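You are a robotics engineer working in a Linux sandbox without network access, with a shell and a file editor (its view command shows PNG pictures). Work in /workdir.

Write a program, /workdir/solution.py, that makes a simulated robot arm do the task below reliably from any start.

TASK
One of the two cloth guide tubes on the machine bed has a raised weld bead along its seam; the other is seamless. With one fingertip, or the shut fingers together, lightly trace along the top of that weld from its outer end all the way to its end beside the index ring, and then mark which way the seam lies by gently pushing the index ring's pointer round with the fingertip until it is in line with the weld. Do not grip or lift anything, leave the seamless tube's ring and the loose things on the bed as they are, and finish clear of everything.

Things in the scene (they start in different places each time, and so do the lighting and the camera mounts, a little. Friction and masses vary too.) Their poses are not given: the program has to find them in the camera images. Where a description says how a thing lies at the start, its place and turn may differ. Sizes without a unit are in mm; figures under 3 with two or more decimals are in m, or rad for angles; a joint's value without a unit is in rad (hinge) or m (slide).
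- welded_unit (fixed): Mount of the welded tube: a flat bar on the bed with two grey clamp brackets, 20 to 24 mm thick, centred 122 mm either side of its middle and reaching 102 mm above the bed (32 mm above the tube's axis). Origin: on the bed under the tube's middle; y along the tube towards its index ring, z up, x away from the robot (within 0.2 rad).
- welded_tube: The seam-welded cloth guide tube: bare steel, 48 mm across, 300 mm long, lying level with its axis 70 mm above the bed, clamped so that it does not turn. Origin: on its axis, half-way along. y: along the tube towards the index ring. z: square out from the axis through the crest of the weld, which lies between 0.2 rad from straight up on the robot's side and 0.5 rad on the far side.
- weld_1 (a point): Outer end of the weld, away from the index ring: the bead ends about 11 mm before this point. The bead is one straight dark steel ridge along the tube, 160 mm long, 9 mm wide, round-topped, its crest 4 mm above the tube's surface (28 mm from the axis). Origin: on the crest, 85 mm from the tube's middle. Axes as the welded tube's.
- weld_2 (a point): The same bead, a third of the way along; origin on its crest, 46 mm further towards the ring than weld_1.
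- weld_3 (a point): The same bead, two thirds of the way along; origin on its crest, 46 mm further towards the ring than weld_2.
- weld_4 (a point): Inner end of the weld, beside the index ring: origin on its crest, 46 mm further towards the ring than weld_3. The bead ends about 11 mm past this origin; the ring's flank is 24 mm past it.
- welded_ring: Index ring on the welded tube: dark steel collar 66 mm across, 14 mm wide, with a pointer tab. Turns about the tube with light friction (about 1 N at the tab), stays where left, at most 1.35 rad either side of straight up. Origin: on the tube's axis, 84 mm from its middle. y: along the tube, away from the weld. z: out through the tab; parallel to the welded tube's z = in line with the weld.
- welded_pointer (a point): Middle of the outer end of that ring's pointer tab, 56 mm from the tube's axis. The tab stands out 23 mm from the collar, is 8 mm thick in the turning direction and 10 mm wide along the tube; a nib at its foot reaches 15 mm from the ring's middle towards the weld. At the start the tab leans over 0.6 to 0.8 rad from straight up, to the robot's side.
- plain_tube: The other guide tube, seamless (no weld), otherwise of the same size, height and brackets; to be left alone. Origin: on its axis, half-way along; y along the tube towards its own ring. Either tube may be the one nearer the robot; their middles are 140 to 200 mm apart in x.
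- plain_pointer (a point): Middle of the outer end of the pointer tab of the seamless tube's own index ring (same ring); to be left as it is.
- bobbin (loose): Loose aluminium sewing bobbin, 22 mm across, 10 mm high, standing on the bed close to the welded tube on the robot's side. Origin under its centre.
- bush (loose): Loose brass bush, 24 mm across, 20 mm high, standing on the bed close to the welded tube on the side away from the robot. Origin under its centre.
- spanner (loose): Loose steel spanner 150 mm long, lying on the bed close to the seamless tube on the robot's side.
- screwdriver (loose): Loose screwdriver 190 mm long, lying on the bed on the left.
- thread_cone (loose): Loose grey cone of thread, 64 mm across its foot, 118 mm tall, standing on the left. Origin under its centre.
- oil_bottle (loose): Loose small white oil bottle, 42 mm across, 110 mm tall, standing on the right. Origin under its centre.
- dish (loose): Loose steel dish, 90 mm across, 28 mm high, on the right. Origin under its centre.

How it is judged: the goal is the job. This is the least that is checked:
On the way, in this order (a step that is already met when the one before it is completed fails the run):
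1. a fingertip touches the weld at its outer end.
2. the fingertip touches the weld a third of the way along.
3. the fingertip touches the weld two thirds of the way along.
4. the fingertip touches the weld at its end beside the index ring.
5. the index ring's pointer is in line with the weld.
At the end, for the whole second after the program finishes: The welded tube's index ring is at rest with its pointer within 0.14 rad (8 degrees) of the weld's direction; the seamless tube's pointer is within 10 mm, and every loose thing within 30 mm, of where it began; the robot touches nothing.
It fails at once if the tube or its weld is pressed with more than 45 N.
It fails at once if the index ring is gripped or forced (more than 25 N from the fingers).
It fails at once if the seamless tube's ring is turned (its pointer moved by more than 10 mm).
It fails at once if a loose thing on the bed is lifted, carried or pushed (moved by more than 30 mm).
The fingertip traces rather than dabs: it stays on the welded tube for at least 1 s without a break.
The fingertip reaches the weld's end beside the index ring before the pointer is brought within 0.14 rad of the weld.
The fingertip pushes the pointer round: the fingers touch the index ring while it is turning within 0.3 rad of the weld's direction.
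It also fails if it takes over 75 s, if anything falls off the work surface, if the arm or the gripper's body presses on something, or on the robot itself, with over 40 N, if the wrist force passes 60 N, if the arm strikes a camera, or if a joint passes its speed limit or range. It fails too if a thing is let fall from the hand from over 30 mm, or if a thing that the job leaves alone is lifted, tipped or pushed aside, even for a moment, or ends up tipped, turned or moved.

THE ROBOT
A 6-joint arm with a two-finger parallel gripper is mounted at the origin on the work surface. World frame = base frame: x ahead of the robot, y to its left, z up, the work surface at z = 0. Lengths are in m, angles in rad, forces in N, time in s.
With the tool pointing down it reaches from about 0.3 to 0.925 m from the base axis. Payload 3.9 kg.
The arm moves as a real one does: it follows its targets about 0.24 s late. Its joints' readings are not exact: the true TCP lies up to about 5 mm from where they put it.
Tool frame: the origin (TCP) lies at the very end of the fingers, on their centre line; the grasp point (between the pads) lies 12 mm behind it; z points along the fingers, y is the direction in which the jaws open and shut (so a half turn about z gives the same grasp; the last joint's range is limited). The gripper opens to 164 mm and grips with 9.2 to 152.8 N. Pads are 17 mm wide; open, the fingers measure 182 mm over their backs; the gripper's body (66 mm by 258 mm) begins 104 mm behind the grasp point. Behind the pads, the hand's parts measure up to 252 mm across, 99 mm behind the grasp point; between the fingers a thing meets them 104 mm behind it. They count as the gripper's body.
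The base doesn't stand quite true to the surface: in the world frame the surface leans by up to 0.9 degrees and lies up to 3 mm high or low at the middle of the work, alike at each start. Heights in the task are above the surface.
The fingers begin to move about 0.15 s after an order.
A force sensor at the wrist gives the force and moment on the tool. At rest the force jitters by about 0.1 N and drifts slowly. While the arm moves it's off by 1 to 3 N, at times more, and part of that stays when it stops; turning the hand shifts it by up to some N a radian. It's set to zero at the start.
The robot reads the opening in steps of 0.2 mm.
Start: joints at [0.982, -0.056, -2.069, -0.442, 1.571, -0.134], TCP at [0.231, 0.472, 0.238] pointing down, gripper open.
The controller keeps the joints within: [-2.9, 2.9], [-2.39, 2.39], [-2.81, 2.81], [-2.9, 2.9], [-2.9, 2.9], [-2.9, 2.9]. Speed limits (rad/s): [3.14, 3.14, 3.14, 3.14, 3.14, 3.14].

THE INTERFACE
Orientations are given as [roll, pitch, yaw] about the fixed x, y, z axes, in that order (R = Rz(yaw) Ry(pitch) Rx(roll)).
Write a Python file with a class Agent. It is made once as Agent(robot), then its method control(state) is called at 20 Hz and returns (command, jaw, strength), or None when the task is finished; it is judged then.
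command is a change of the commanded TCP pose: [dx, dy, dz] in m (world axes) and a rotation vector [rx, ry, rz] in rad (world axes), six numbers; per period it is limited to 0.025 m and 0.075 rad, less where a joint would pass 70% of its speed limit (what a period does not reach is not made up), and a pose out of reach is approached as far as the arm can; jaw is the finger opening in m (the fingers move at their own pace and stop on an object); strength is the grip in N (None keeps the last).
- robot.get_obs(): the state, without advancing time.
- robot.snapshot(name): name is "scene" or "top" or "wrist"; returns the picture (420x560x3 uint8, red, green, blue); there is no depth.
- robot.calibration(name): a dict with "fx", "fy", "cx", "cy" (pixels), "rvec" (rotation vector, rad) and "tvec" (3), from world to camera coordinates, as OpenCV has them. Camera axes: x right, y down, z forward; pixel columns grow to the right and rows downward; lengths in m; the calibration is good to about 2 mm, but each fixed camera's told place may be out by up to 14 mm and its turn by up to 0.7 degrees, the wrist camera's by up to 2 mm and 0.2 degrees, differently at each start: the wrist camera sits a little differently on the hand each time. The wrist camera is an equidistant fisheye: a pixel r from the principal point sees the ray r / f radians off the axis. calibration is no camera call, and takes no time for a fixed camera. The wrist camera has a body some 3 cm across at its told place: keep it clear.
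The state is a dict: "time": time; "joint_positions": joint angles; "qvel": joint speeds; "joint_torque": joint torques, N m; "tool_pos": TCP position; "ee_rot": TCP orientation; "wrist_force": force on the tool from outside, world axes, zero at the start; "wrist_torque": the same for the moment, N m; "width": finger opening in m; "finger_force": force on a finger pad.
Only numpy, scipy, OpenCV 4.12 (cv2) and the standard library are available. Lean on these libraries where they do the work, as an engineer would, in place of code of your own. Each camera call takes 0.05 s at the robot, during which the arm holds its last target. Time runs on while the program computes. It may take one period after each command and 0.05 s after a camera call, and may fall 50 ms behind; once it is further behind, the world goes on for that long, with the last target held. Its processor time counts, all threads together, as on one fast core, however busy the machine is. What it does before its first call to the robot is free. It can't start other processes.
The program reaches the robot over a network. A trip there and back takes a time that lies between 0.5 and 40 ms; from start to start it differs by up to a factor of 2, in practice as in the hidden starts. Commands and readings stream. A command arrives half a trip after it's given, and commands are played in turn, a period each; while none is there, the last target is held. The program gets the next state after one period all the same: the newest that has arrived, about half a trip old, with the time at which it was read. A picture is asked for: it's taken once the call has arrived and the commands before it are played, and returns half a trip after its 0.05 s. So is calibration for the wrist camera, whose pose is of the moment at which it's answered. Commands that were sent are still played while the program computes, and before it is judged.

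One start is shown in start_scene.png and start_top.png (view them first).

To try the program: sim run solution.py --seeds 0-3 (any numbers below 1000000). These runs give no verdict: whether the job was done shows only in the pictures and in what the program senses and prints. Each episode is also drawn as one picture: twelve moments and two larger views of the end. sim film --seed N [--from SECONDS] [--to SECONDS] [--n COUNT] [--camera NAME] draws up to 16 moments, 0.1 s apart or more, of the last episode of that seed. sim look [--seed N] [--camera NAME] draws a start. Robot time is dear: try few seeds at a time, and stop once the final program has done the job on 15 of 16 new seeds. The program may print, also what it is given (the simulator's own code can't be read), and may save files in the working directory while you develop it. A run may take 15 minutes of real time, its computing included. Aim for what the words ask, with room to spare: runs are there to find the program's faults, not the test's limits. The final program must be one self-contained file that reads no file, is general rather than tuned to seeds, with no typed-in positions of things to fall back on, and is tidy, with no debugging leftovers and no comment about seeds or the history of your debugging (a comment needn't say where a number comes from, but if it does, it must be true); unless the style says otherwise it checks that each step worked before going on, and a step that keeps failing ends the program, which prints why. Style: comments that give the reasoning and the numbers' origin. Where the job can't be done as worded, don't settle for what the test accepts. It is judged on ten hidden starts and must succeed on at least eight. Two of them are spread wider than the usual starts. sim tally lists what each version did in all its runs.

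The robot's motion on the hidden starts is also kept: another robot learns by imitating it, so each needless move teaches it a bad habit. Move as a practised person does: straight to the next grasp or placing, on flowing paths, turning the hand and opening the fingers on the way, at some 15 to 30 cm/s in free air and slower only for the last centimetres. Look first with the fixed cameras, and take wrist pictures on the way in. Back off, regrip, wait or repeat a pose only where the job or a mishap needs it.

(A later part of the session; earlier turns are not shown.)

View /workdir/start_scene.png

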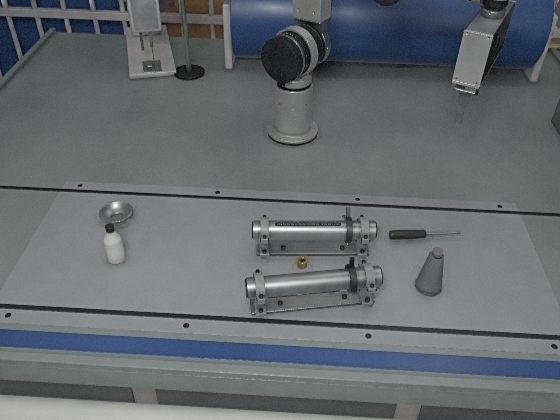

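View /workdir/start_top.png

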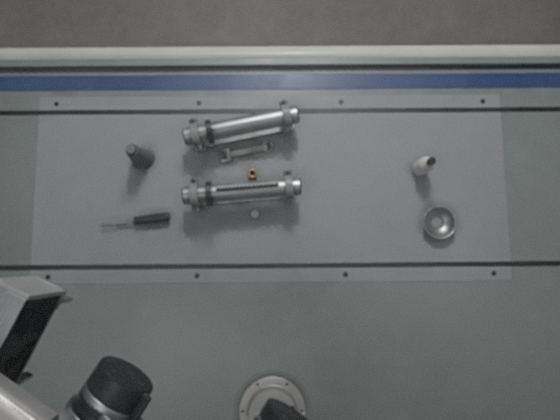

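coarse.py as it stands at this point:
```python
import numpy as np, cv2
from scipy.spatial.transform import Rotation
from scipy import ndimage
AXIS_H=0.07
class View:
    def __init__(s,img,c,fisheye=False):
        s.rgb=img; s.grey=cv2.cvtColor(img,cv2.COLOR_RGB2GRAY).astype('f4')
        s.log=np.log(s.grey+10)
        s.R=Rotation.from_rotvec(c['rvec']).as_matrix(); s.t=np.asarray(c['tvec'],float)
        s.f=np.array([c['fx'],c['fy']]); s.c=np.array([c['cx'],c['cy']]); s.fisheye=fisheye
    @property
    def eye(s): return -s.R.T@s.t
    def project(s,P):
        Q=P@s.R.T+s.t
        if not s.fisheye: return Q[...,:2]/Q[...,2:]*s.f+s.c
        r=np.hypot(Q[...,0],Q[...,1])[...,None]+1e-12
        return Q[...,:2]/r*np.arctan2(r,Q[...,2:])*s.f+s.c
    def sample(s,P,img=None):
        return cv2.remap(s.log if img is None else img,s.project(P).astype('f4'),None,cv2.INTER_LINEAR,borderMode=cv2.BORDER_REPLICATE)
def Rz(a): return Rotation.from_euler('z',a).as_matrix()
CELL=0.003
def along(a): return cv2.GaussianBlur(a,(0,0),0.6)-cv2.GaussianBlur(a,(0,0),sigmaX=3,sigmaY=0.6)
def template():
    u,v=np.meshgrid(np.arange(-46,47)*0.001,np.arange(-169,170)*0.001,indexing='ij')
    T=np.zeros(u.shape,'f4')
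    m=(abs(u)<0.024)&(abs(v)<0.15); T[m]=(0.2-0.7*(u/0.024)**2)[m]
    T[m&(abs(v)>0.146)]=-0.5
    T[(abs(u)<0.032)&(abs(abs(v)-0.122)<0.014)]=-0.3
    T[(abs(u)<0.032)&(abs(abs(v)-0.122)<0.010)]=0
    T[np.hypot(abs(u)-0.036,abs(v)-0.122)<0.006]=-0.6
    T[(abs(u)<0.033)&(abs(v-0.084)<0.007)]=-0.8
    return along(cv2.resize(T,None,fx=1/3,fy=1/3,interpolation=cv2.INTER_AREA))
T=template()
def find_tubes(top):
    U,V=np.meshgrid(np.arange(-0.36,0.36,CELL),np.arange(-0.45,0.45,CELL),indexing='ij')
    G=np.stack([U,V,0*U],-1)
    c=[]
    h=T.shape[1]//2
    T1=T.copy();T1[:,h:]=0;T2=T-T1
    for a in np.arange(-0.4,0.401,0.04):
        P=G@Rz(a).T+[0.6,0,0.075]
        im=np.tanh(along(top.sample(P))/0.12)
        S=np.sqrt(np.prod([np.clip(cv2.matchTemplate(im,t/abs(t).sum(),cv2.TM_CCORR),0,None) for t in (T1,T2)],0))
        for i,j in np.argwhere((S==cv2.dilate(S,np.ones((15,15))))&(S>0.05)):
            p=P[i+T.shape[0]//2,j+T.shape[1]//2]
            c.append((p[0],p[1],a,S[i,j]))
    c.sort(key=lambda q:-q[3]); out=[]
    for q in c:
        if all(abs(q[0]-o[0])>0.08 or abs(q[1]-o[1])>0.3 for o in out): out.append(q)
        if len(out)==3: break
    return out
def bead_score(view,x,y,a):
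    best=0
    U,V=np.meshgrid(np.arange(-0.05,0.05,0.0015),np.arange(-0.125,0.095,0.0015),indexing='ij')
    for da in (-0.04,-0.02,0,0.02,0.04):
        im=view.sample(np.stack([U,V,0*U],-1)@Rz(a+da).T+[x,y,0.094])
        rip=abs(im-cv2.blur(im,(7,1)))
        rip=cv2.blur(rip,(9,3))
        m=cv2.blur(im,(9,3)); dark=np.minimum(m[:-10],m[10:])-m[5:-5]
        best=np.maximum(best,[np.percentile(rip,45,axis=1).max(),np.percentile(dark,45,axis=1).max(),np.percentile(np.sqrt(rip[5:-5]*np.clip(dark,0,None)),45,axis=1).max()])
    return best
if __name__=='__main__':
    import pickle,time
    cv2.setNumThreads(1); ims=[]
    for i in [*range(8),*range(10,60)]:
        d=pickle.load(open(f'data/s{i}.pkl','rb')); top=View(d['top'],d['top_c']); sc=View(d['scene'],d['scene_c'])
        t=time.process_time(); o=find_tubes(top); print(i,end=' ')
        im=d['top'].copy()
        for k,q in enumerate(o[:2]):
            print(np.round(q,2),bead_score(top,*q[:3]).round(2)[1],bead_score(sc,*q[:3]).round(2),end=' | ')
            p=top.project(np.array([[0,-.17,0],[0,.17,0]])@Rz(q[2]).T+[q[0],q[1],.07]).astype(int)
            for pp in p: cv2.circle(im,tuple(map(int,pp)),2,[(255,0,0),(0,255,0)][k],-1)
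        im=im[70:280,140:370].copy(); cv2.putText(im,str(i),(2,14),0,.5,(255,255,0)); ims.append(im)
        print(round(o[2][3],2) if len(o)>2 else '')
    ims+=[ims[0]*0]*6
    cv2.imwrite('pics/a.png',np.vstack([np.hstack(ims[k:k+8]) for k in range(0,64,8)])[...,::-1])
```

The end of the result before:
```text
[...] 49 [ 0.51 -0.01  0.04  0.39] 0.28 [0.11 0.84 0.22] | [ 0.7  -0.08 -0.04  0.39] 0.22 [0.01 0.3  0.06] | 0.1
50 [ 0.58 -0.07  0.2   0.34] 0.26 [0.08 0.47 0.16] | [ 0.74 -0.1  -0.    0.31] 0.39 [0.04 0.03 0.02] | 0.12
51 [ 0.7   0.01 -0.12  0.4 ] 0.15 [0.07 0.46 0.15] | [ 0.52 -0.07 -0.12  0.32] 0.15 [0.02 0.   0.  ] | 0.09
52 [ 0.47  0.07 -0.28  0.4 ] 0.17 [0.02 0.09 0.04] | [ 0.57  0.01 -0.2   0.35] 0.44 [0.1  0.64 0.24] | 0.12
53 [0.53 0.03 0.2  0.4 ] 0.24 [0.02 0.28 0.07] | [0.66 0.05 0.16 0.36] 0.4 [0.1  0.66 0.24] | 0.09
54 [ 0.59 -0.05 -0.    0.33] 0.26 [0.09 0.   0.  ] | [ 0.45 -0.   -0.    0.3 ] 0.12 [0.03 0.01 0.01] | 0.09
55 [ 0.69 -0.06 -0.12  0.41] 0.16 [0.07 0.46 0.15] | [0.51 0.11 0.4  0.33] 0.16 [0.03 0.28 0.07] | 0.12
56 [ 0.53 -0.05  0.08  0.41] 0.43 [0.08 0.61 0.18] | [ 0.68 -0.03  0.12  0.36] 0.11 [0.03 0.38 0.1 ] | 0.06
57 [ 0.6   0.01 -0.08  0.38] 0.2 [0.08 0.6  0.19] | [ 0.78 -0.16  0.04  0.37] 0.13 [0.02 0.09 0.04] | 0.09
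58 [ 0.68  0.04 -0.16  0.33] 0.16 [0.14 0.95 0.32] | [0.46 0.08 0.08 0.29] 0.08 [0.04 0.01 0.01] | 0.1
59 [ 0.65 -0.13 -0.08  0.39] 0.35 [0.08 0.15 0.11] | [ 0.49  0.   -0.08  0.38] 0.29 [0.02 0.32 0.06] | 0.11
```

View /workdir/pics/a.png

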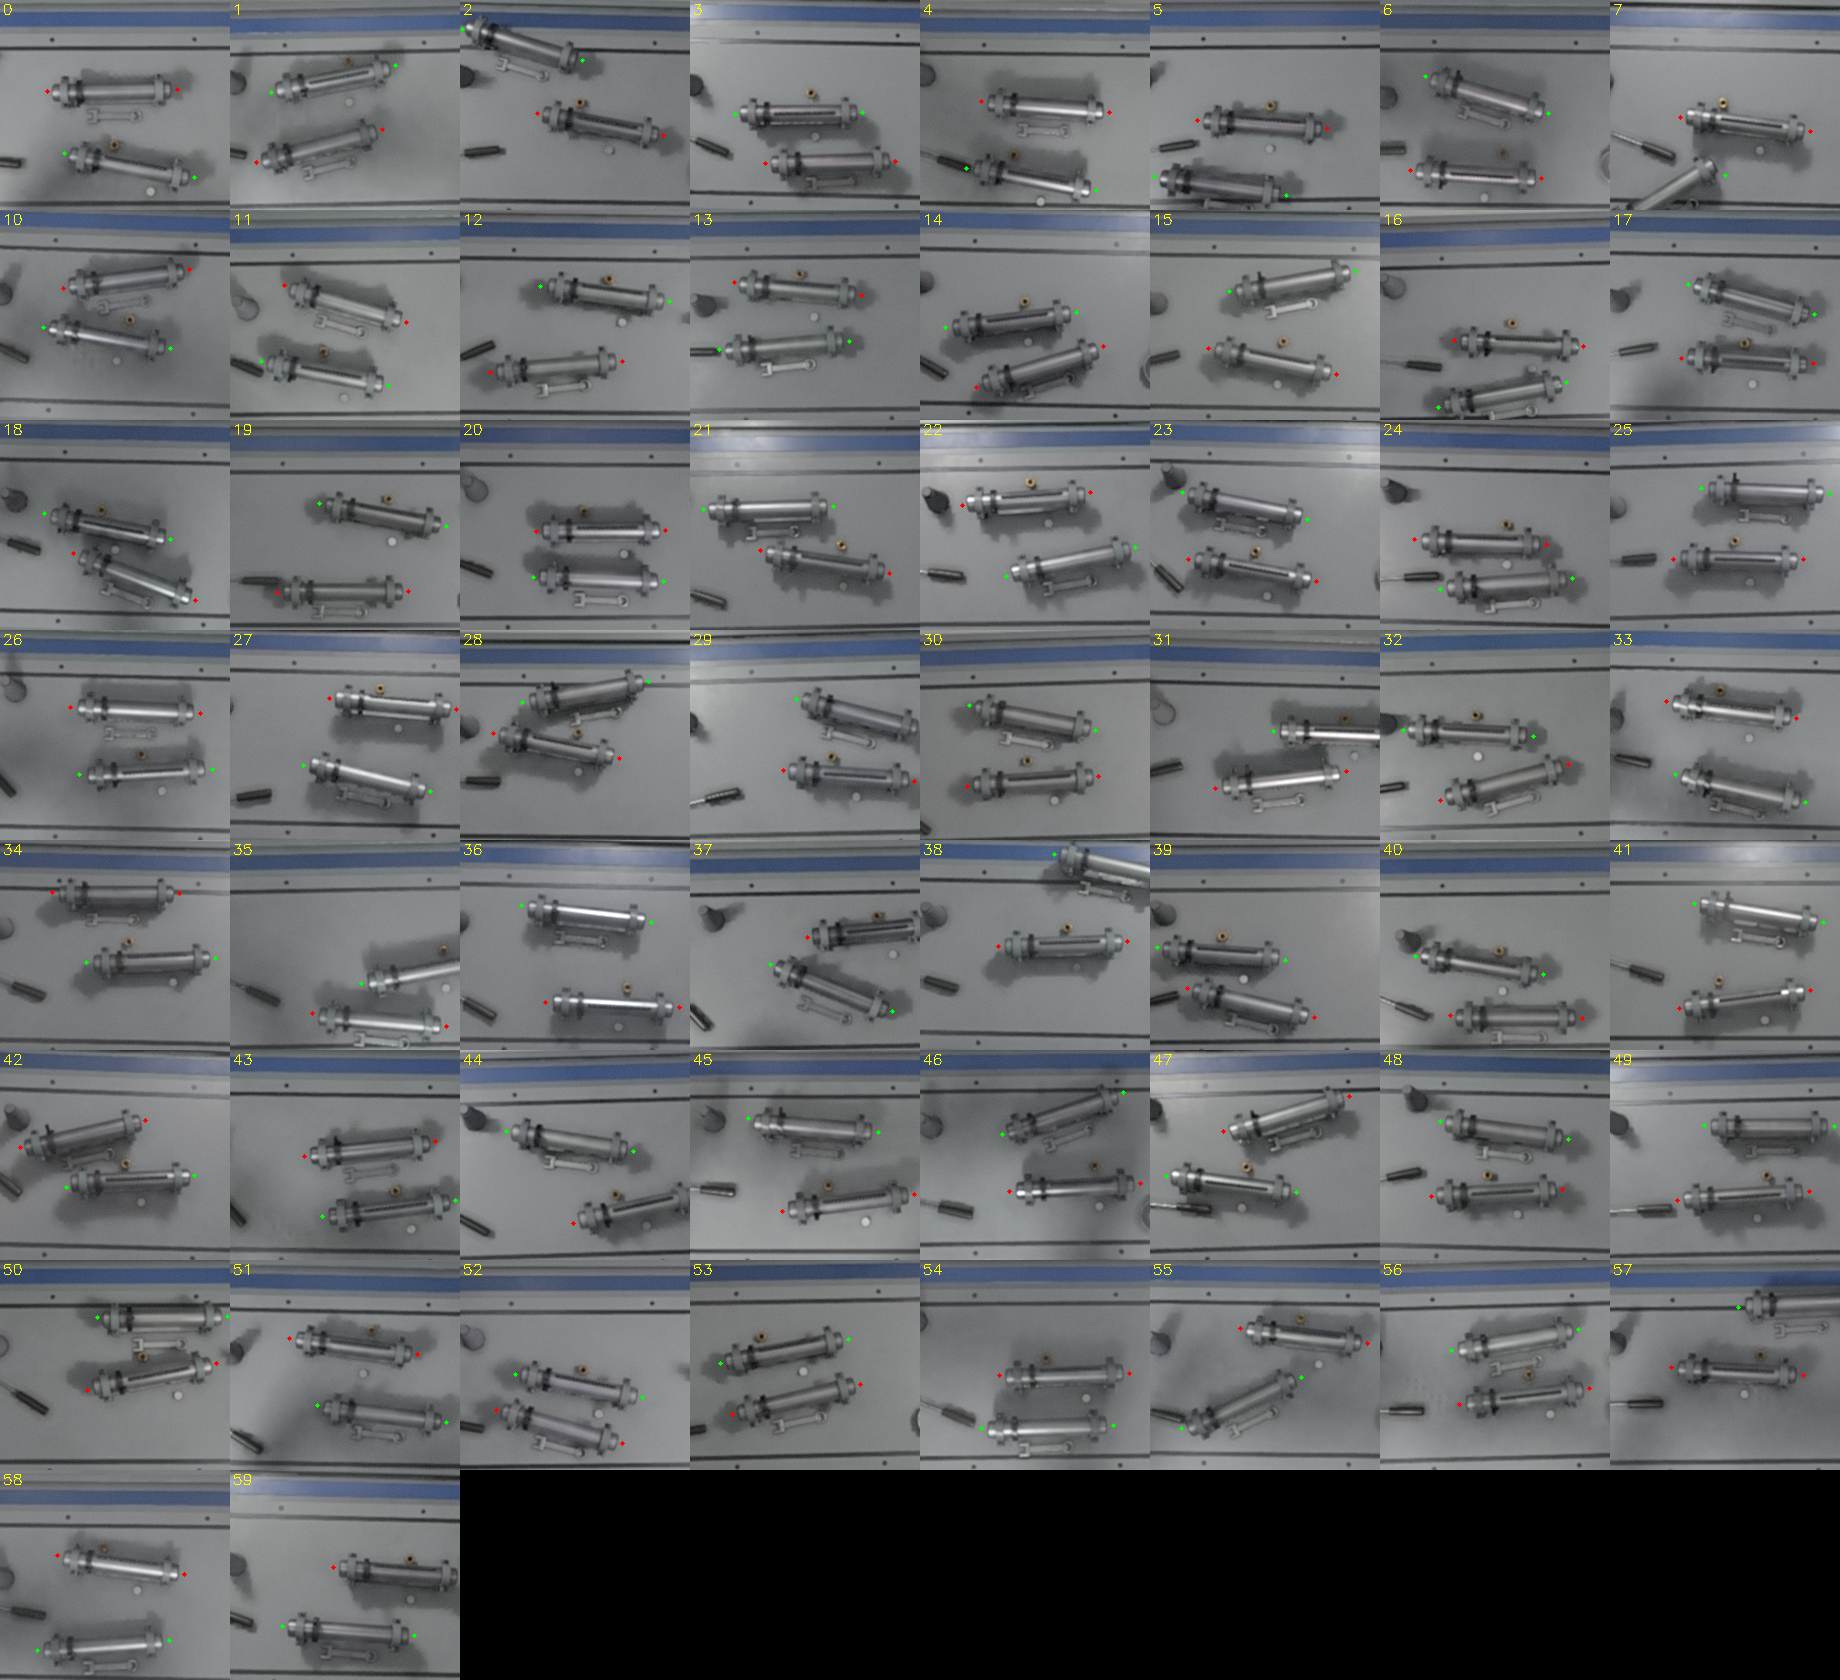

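```bash
cd /workdir; python3 - <<'E'
s=open('coarse.py').read(); s=s[:s.index("if __name__")]
s+='''
import pickle
class Agent:
    def __init__(s,r): s.r=r; s.g=s.run(); s.log=[]; s.pics=[]
    def control(s,st):
        s.st=st
        o=next(s.g,None)
        s.log.append((st,s.p.copy()))
        return o
    def go(s,p,R,T,snap=()):
        p0,R0=s.p.copy(),s.R; w=(R*R0.inv()).as_rotvec(); n=int(T*20); f0=0
        for k in range(1,n+1):
            t=k/n; f=t*t*(3-2*t)
            s.p=p0+(p-p0)*f
            yield np.r_[(p-p0),w]*(f-f0),0.0,20
            f0=f
            if k in snap: s.snap()
        s.R=R
    def snap(s):
        a=s.r.get_obs(); im=s.r.snapshot('wrist'); b=s.r.get_obs(); c=s.r.calibration('wrist'); e=s.r.get_obs()
        s.pics.append((im,c,a,b,e)); print(a['time'],b['time'],e['time'])
    def run(s):
        s.p=s.st['tool_pos'].copy(); s.R=Rotation.from_euler('xyz',s.st['ee_rot'])
        top=View(s.r.snapshot('top'),s.r.calibration('top')); sc=View(s.r.snapshot('scene'),s.r.calibration('scene'))
        x,y,a,_=max(find_tubes(top)[:2],key=lambda q:bead_score(sc,*q[:3])[0])
        R=Rotation.from_euler('xyz',[np.pi,0,np.pi/2+a]); W=lambda *p:Rz(a)@np.array(p)+[x,y,0.07]
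        yield from s.go(W(0,-0.088,0.10),R,3.2,(44,52))
        yield from s.go(W(0,-0.088,0.055),R,0.6)
        yield from s.go(s.p,R,0.6); s.snap()
        yield from s.go(W(0,0,0.08),R,0.6)
        yield from s.go(W(-0.02,0.084,0.08),R,0.6)
        yield from s.go(s.p,R,0.6); s.snap()
        pickle.dump(dict(log=s.log,pics=s.pics,guess=(x,y,a)),open('/workdir/data/w_%d.pkl'%(x*1e4),'wb')); print(x,y,a)
'''
open('probe1.py','w').write(s)
E
sim run probe1.py --seeds 0-2; python3 - <<'E'
import pickle,glob,cv2,numpy as np
cv2.imwrite('/workdir/pics/a.png',np.vstack([np.hstack([p[0] for p in pickle.load(open(f,'rb'))['pics']]) for f in sorted(glob.glob('/workdir/data/w_*'))])[...,::-1])
E
```

View /workdir/pics/a.png

```text
seed 0: ran (7.97 s, 0.14 s of it while the program computed)
  peaks (forces smoothed over 0.04 s; joint_speed as a share of its limit): {'wrist_N': 1.59, 'joint_speed': 0.27}
  printed:
    2.45 2.5 2.5083
    2.9083 2.9583 2.9583
    4.7583 4.8167 4.8167
    6.6167 6.6667 6.675
    0.4746439067580439 -0.014382276840400759 -0.20000000000000012
seed 1: ran (7.94 s, 0.12 s of it while the program computed)
  peaks (forces smoothed over 0.04 s; joint_speed as a share of its limit): {'wrist_N': 1.58, 'joint_speed': 0.28}
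  printed:
    2.425 2.475 2.475
    2.875 2.9333 2.9333
    4.7333 4.7833 4.7917
    6.5917 6.6417 6.6417
    0.6921788468103974 0.07378387493690895 0.19999999999999962
seed 2: ran (7.96 s, 0.13 s of it while the program computed)
  peaks (forces smoothed over 0.04 s; joint_speed as a share of its limit): {'wrist_N': 1.59, 'joint_speed': 0.27}
  printed:
    2.4417 2.4917 2.4917
    2.8917 2.95 2.95
    4.75 4.8 4.8083
    6.6083 6.6583 6.6583
    0.5869073170021055 -0.043469318512217435 -0.16000000000000014
seed 0 drawn, picture: /workdir/pics/film_11_0.png
seed 1 drawn, picture: /workdir/pics/film_11_1.png
seed 2 drawn, picture: /workdir/pics/film_11_2.png
3 run
```

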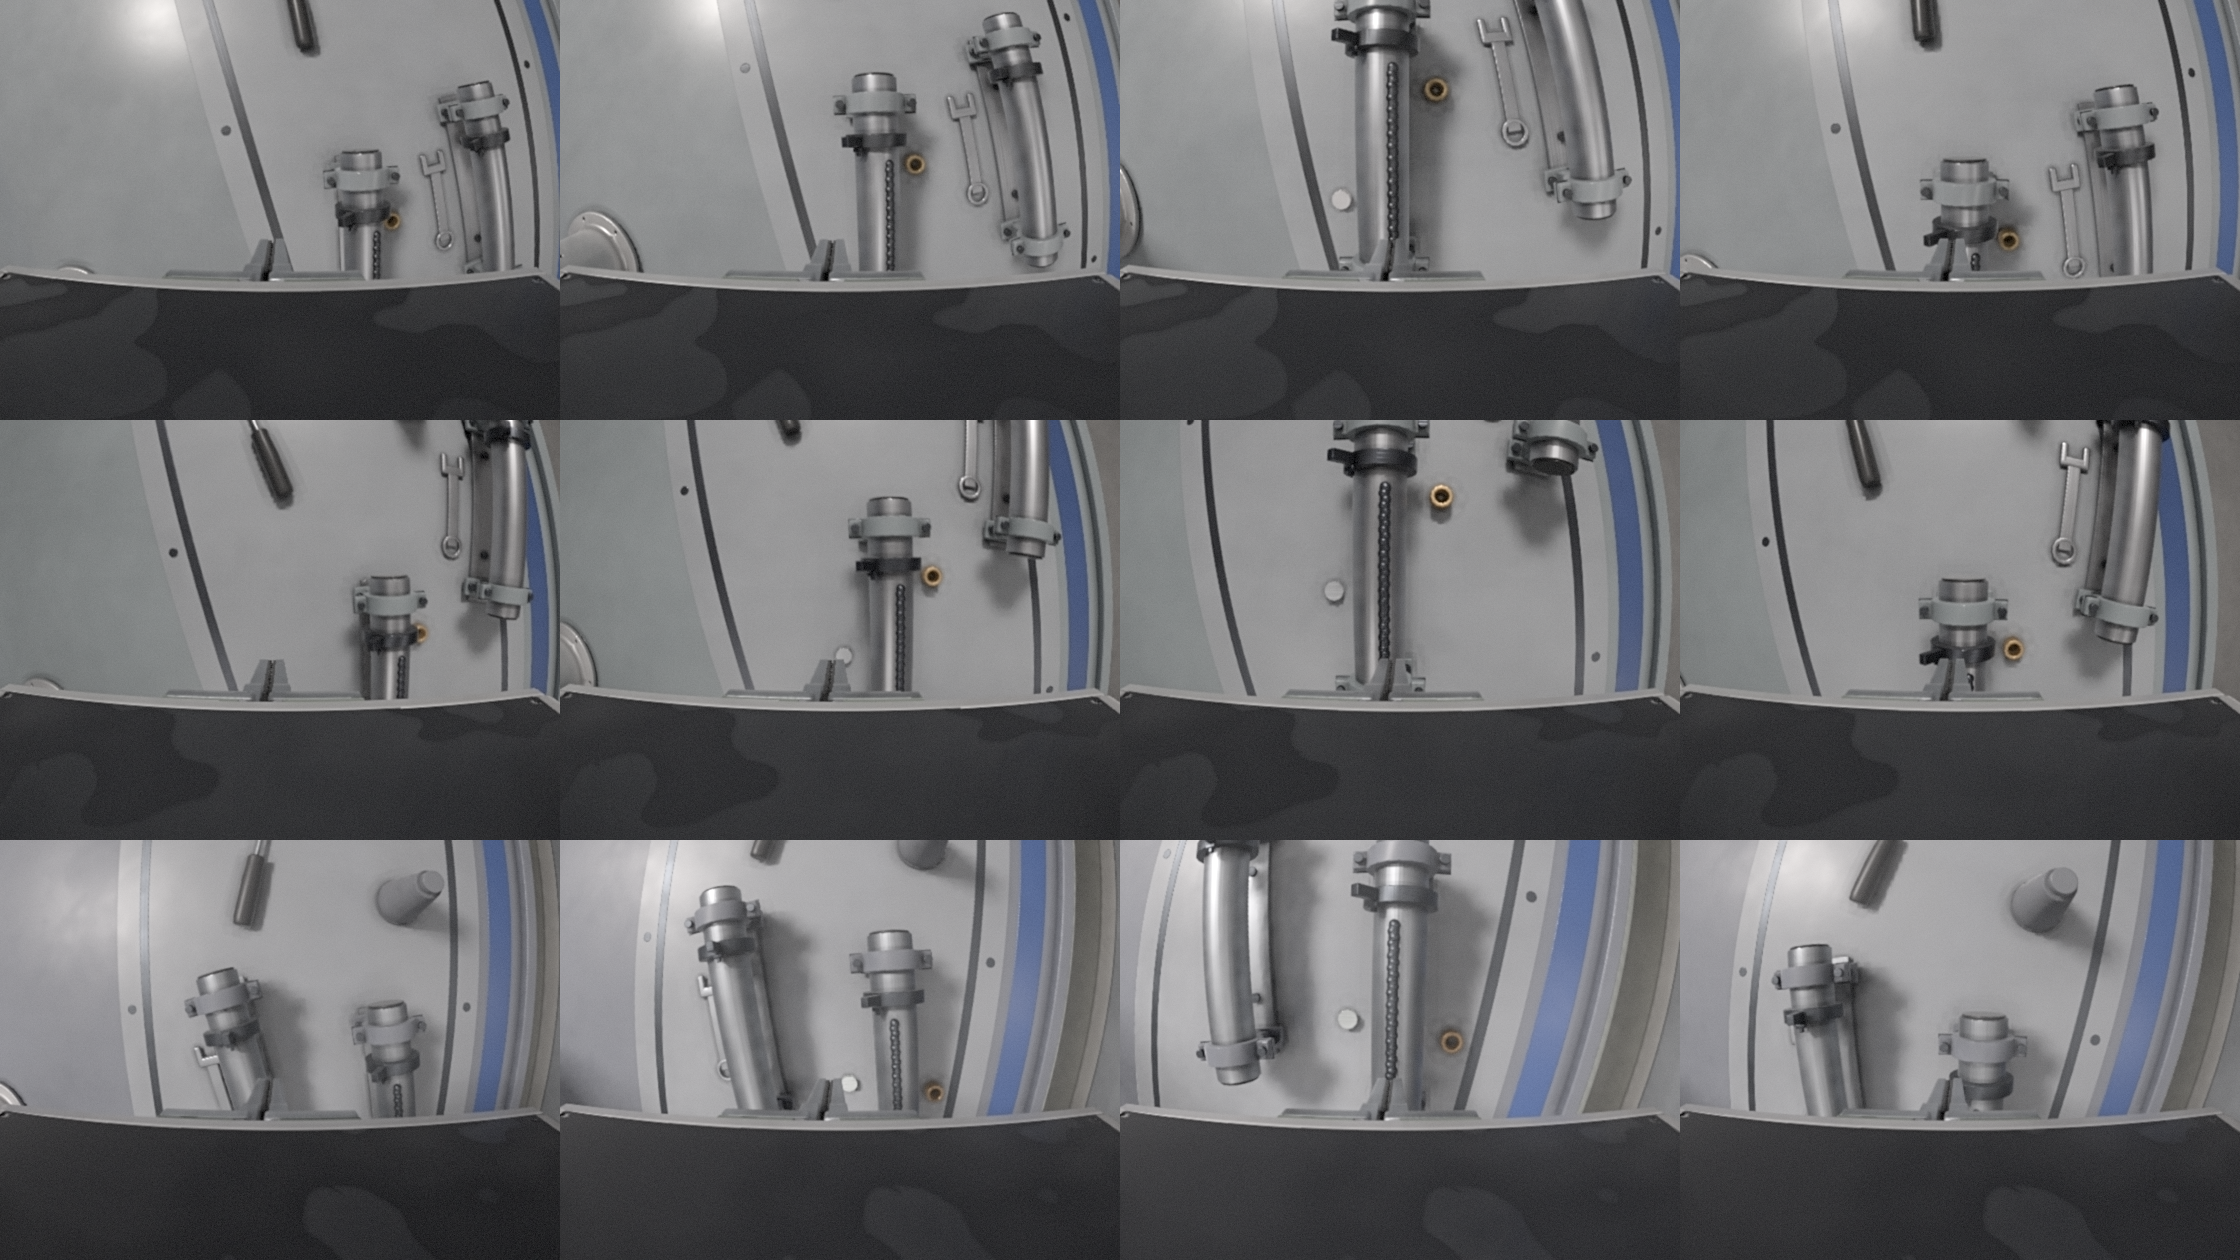

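```bash
cd /workdir; cat > v2.py <<'E'
from coarse import *
import pickle,glob
np.set_printoptions(precision=2,suppress=True,linewidth=200)
rows=[];fr=[]
for f in sorted(glob.glob('data/w_*')):
    d=pickle.load(open(f,'rb')); x,y,a=d['guess']; row=[]
    V,U=np.meshgrid(np.arange(0.18,0.02,-0.0003),np.arange(-0.07,0.07,0.0003),indexing='ij')
    for im,c,A,B,E in d['pics']:
        v=View(im,c,True)
        row.append(cv2.remap(im,v.project(np.stack([U,V,0*U],-1)@Rz(a).T+[x,y,0.08]).astype('f4'),None,cv2.INTER_CUBIC))
        print([1000*Rotation.from_euler('xyz',s['ee_rot']).inv().apply(v.eye-s['tool_pos']) for s in (A,B,E)])
    p=v.project(E['tool_pos']); print(p)
    z=cv2.resize(d['pics'][0][0][225:290,235:305],None,fx=8,fy=8,interpolation=cv2.INTER_CUBIC)
    Rt=Rotation.from_euler('xyz',E['ee_rot'])
    for q in ([0,0,0],[.0085,0,0],[.0085,.009,0],[.0085,-.009,0],[.0085,0,-.024],[.0085,0,-.05]):
        p=v.project(E['tool_pos']+Rt.apply(q)); cv2.circle(z,tuple(map(int,(p-[235,225]+.5)*8)),3,(255,0,0),-1)
    row.append(np.pad(z,((0,row[0].shape[0]-z.shape[0]),(0,0),(0,0))))
    rows.append(np.hstack(row[1:]))
cv2.imwrite('pics/a.png',cv2.convertScaleAbs(np.vstack(rows),alpha=1.4)[...,::-1])
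for st,p in d['log'][::3]: print(round(st['time'],2),1000*p,1000*(st['tool_pos']-p),st['wrist_force'],st['ee_rot'],st['width'])
E
python3 v2.py
```

View /workdir/pics/a.png

View /workdir/pics/film_11_0.png

```text
[array([  75.2 ,   18.59, -232.42]), array([  85.72,   10.96, -234.03]), array([  87.44,    9.74, -234.32])]
[array([  77.39,   16.52, -232.91]), array([  85.72,   10.95, -234.02]), array([  85.72,   10.95, -234.02])]
[array([  85.71,   10.94, -233.94]), array([  85.71,   10.96, -234.04]), array([  85.71,   10.96, -234.04])]
[array([  85.86,   10.92, -234.03]), array([  85.73,   10.95, -234.02]), array([  85.72,   10.96, -234.03])]
[271.46 247.55]
[array([  74.99,   20.9 , -232.58]), array([  85.72,   10.96, -234.02]), array([  85.72,   10.96, -234.02])]
[array([  75.62,   19.42, -232.71]), array([  85.72,   10.96, -234.04]), array([  85.72,   10.96, -234.04])]
[array([  85.72,   10.95, -233.95]), array([  85.71,   10.96, -234.04]), array([  85.71,   10.96, -234.04])]
[array([  85.83,   10.92, -234.03]), array([  85.71,   10.96, -234.01]), array([  85.71,   10.96, -234.01])]
[271.48 247.56]
[array([  75.44,   20.35, -232.56]), array([  85.71,   10.96, -234.01]), array([  85.71,   10.96, -234.01])]
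[array([  75.53,   18.31, -232.66]), array([  85.73,   10.96, -234.03]), array([  85.73,   10.96, -234.03])]
[array([  85.71,   10.96, -233.94]), array([  85.71,   10.95, -234.  ]), array([  85.71,   10.96, -234.02])]
[array([  85.83,   10.93, -234.02]), array([  85.71,   10.96, -234.04]), array([  85.71,   10.96, -234.04])]
[271.45 247.55]
0.0 [230.9  471.16 238.29] [-0.35  0.35  0.05] [0. 0. 0.] [-3.14  0.    1.12] 0.164016
0.38 [235.93 466.07 237.57] [-5.32  5.45  0.91] [-0.52  0.18 -0.3 ] [-3.14  0.    1.12] 0.164016
0.53 [246.49 455.41 236.06] [-13.45  14.56   2.97] [-0.34  1.03  0.53] [ 3.14 -0.    1.12] 0.147936
0.68 [261.99 439.76 233.85] [-22.57  23.53   3.88] [-0.82  0.82 -0.33] [ 3.14 -0.    1.13] 0.125826
0.82 [281.83 419.72 231.02] [-31.11  32.16   4.9 ] [-0.55  0.75 -0.18] [ 3.14 -0.    1.14] 0.10351500000000001
0.97 [305.41 395.89 227.66] [-38.66  40.16   6.06] [ 0.1   0.47 -0.12] [ 3.14 -0.    1.16] 0.081204
1.12 [332.16 368.87 223.85] [-45.19  47.14   7.02] [-0.4   0.67 -0.18] [ 3.14 -0.    1.19] 0.058692
1.27 [361.47 339.26 219.66] [-50.6   53.04   7.84] [-0.01  1.08  0.5 ] [ 3.14 -0.    1.22] 0.036381000000000004
1.43 [392.76 307.66 215.2 ] [-54.95  57.84   8.54] [ 1.14  1.08 -0.83] [ 3.14 -0.    1.26] 0.014070000000000001
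1.57 [425.42 274.66 210.54] [-58.12  61.62   9.73] [-0.24  1.17 -0.69] [ 3.14 -0.    1.3 ] 0.000804
1.73 [458.88 240.86 205.77] [-60.67  63.96   9.72] [-0.55  0.35  0.3 ] [ 3.14 -0.    1.34] 0.000402
1.88 [492.54 206.87 200.97] [-62.5   65.05   9.16] [0.32 1.01 0.96] [-3.14  0.    1.39] 0.000402
2.02 [525.8  173.27 196.23] [-62.61  65.3    9.3 ] [-0.01  0.33 -0.29] [-3.14  0.    1.43] 0.000402
2.17 [558.07 140.67 191.62] [-61.61  64.33   9.32] [ 1.33  1.45 -0.19] [-3.14  0.    1.48] 0.000402
2.33 [588.76 109.66 187.24] [-59.53  62.09   9.13] [0.65 0.38 0.31] [-3.14  0.    1.52] 0.000402
2.52 [617.28  80.85 183.18] [-46.74  48.73   7.37] [ 1.24 -0.09  0.54] [-3.14  0.    1.58] 0.000402
2.67 [643.04  54.83 179.5 ] [-47.83  49.14   7.4 ] [0.5 0.5 0.5] [-3.14  0.    1.61] 0.000402
2.83 [665.45  32.2  176.31] [-44.68  46.3    7.44] [0.36 0.24 0.45] [3.14 0.   1.65] 0.000402
3.03 [683.9   13.56 173.67] [-32.44  33.26   5.45] [ 0.98  0.18 -0.26] [3.14 0.   1.69] 0.000402
3.18 [697.82  -0.5  171.69] [-29.23  29.72   4.94] [ 0.27  0.45 -0.08] [3.14 0.   1.71] 0.000402
3.33 [706.6   -9.37 170.44] [-22.14  22.46   3.85] [ 0.08  0.25 -0.64] [3.14 0.   1.74] 0.000402
3.48 [709.66 -12.46 170.  ] [-12.61  12.84   2.23] [ 1.16  0.25 -0.37] [3.14 0.   1.75] 0.000402
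3.63 [709.66 -12.46 162.97] [-4.88  5.08  7.93] [ 0.92 -0.02 -0.36] [ 3.14 -0.    1.76] 0.000402
3.78 [709.66 -12.46 147.5 ] [-1.81  1.91 20.13] [-0.23  0.76 -0.32] [-3.14 -0.    1.77] 0.000402
3.93 [709.66 -12.46 132.03] [ 0.5   0.7  27.33] [0.04 0.57 0.19] [3.14 0.   1.77] 0.000402
4.08 [709.66 -12.46 125.  ] [ 0.29  0.37 20.  ] [ 0.34  0.53 -0.22] [ 3.14 -0.    1.77] 0.000402
4.23 [709.66 -12.46 125.  ] [0.01 0.26 8.08] [ 0.44  0.09 -0.86] [-3.14 -0.    1.77] 0.000402
4.38 [709.66 -12.46 125.  ] [0.1  0.18 2.88] [ 0.24  0.74 -0.3 ] [-3.14 -0.    1.77] 0.000402
4.53 [709.66 -12.46 125.  ] [0.18 0.13 1.2 ] [ 0.28  0.44 -0.24] [ 3.14 -0.    1.77] 0.000402
4.68 [709.66 -12.46 125.  ] [0.18 0.14 0.6 ] [ 0.36  0.65 -0.06] [ 3.14 -0.    1.77] 0.000402
4.89 [706.93   1.01 128.91] [  2.83 -13.33  -3.6 ] [0.35 0.66 0.24] [ 3.14 -0.    1.77] 0.000402
5.04 [700.92  30.66 137.5 ] [  7.85 -38.76 -11.63] [ 0.34 -0.85 -0.28] [-3.14 -0.    1.77] 0.000402
5.19 [694.91  60.31 146.09] [ 10.47 -50.43 -14.82] [ 0.61 -0.74  0.33] [-3.14 -0.    1.77] 0.000402
5.34 [692.18  73.78 150.  ] [  8.29 -37.46 -10.77] [-0.06  0.25  0.  ] [ 3.14 -0.    1.77] 0.000402
5.49 [686.51  86.03 150.  ] [  9.43 -27.15  -4.15] [0.52 1.53 0.23] [ 3.14 -0.    1.77] 0.000402
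5.64 [674.03 112.96 150.  ] [ 17.38 -39.3   -1.29] [ 1.32 -0.08 -0.09] [ 3.14 -0.    1.77] 0.000402
5.79 [661.56 139.89 150.  ] [ 21.29 -46.82  -0.72] [ 0.6  -0.07 -0.45] [-3.14 -0.    1.77] 0.000402
5.94 [655.89 152.14 150.  ] [ 16.25 -34.27  -0.13] [-0.04  0.75 -0.15] [-3.14 -0.    1.77] 0.000402
6.09 [655.89 152.14 150.  ] [  6.88 -13.79   0.08] [-0.13  2.06 -0.05] [-3.14 -0.    1.77] 0.000402
6.24 [655.89 152.14 150.  ] [ 2.4  -4.44  0.14] [-0.05  1.22  0.27] [-3.14 -0.    1.77] 0.000402
6.39 [655.89 152.14 150.  ] [ 0.87 -1.41  0.13] [-0.05  0.68  0.1 ] [ 3.14 -0.    1.77] 0.000402
6.54 [655.89 152.14 150.  ] [ 0.37 -0.48  0.13] [ 0.28  0.54 -0.05] [ 3.14 -0.    1.77] 0.000402
```

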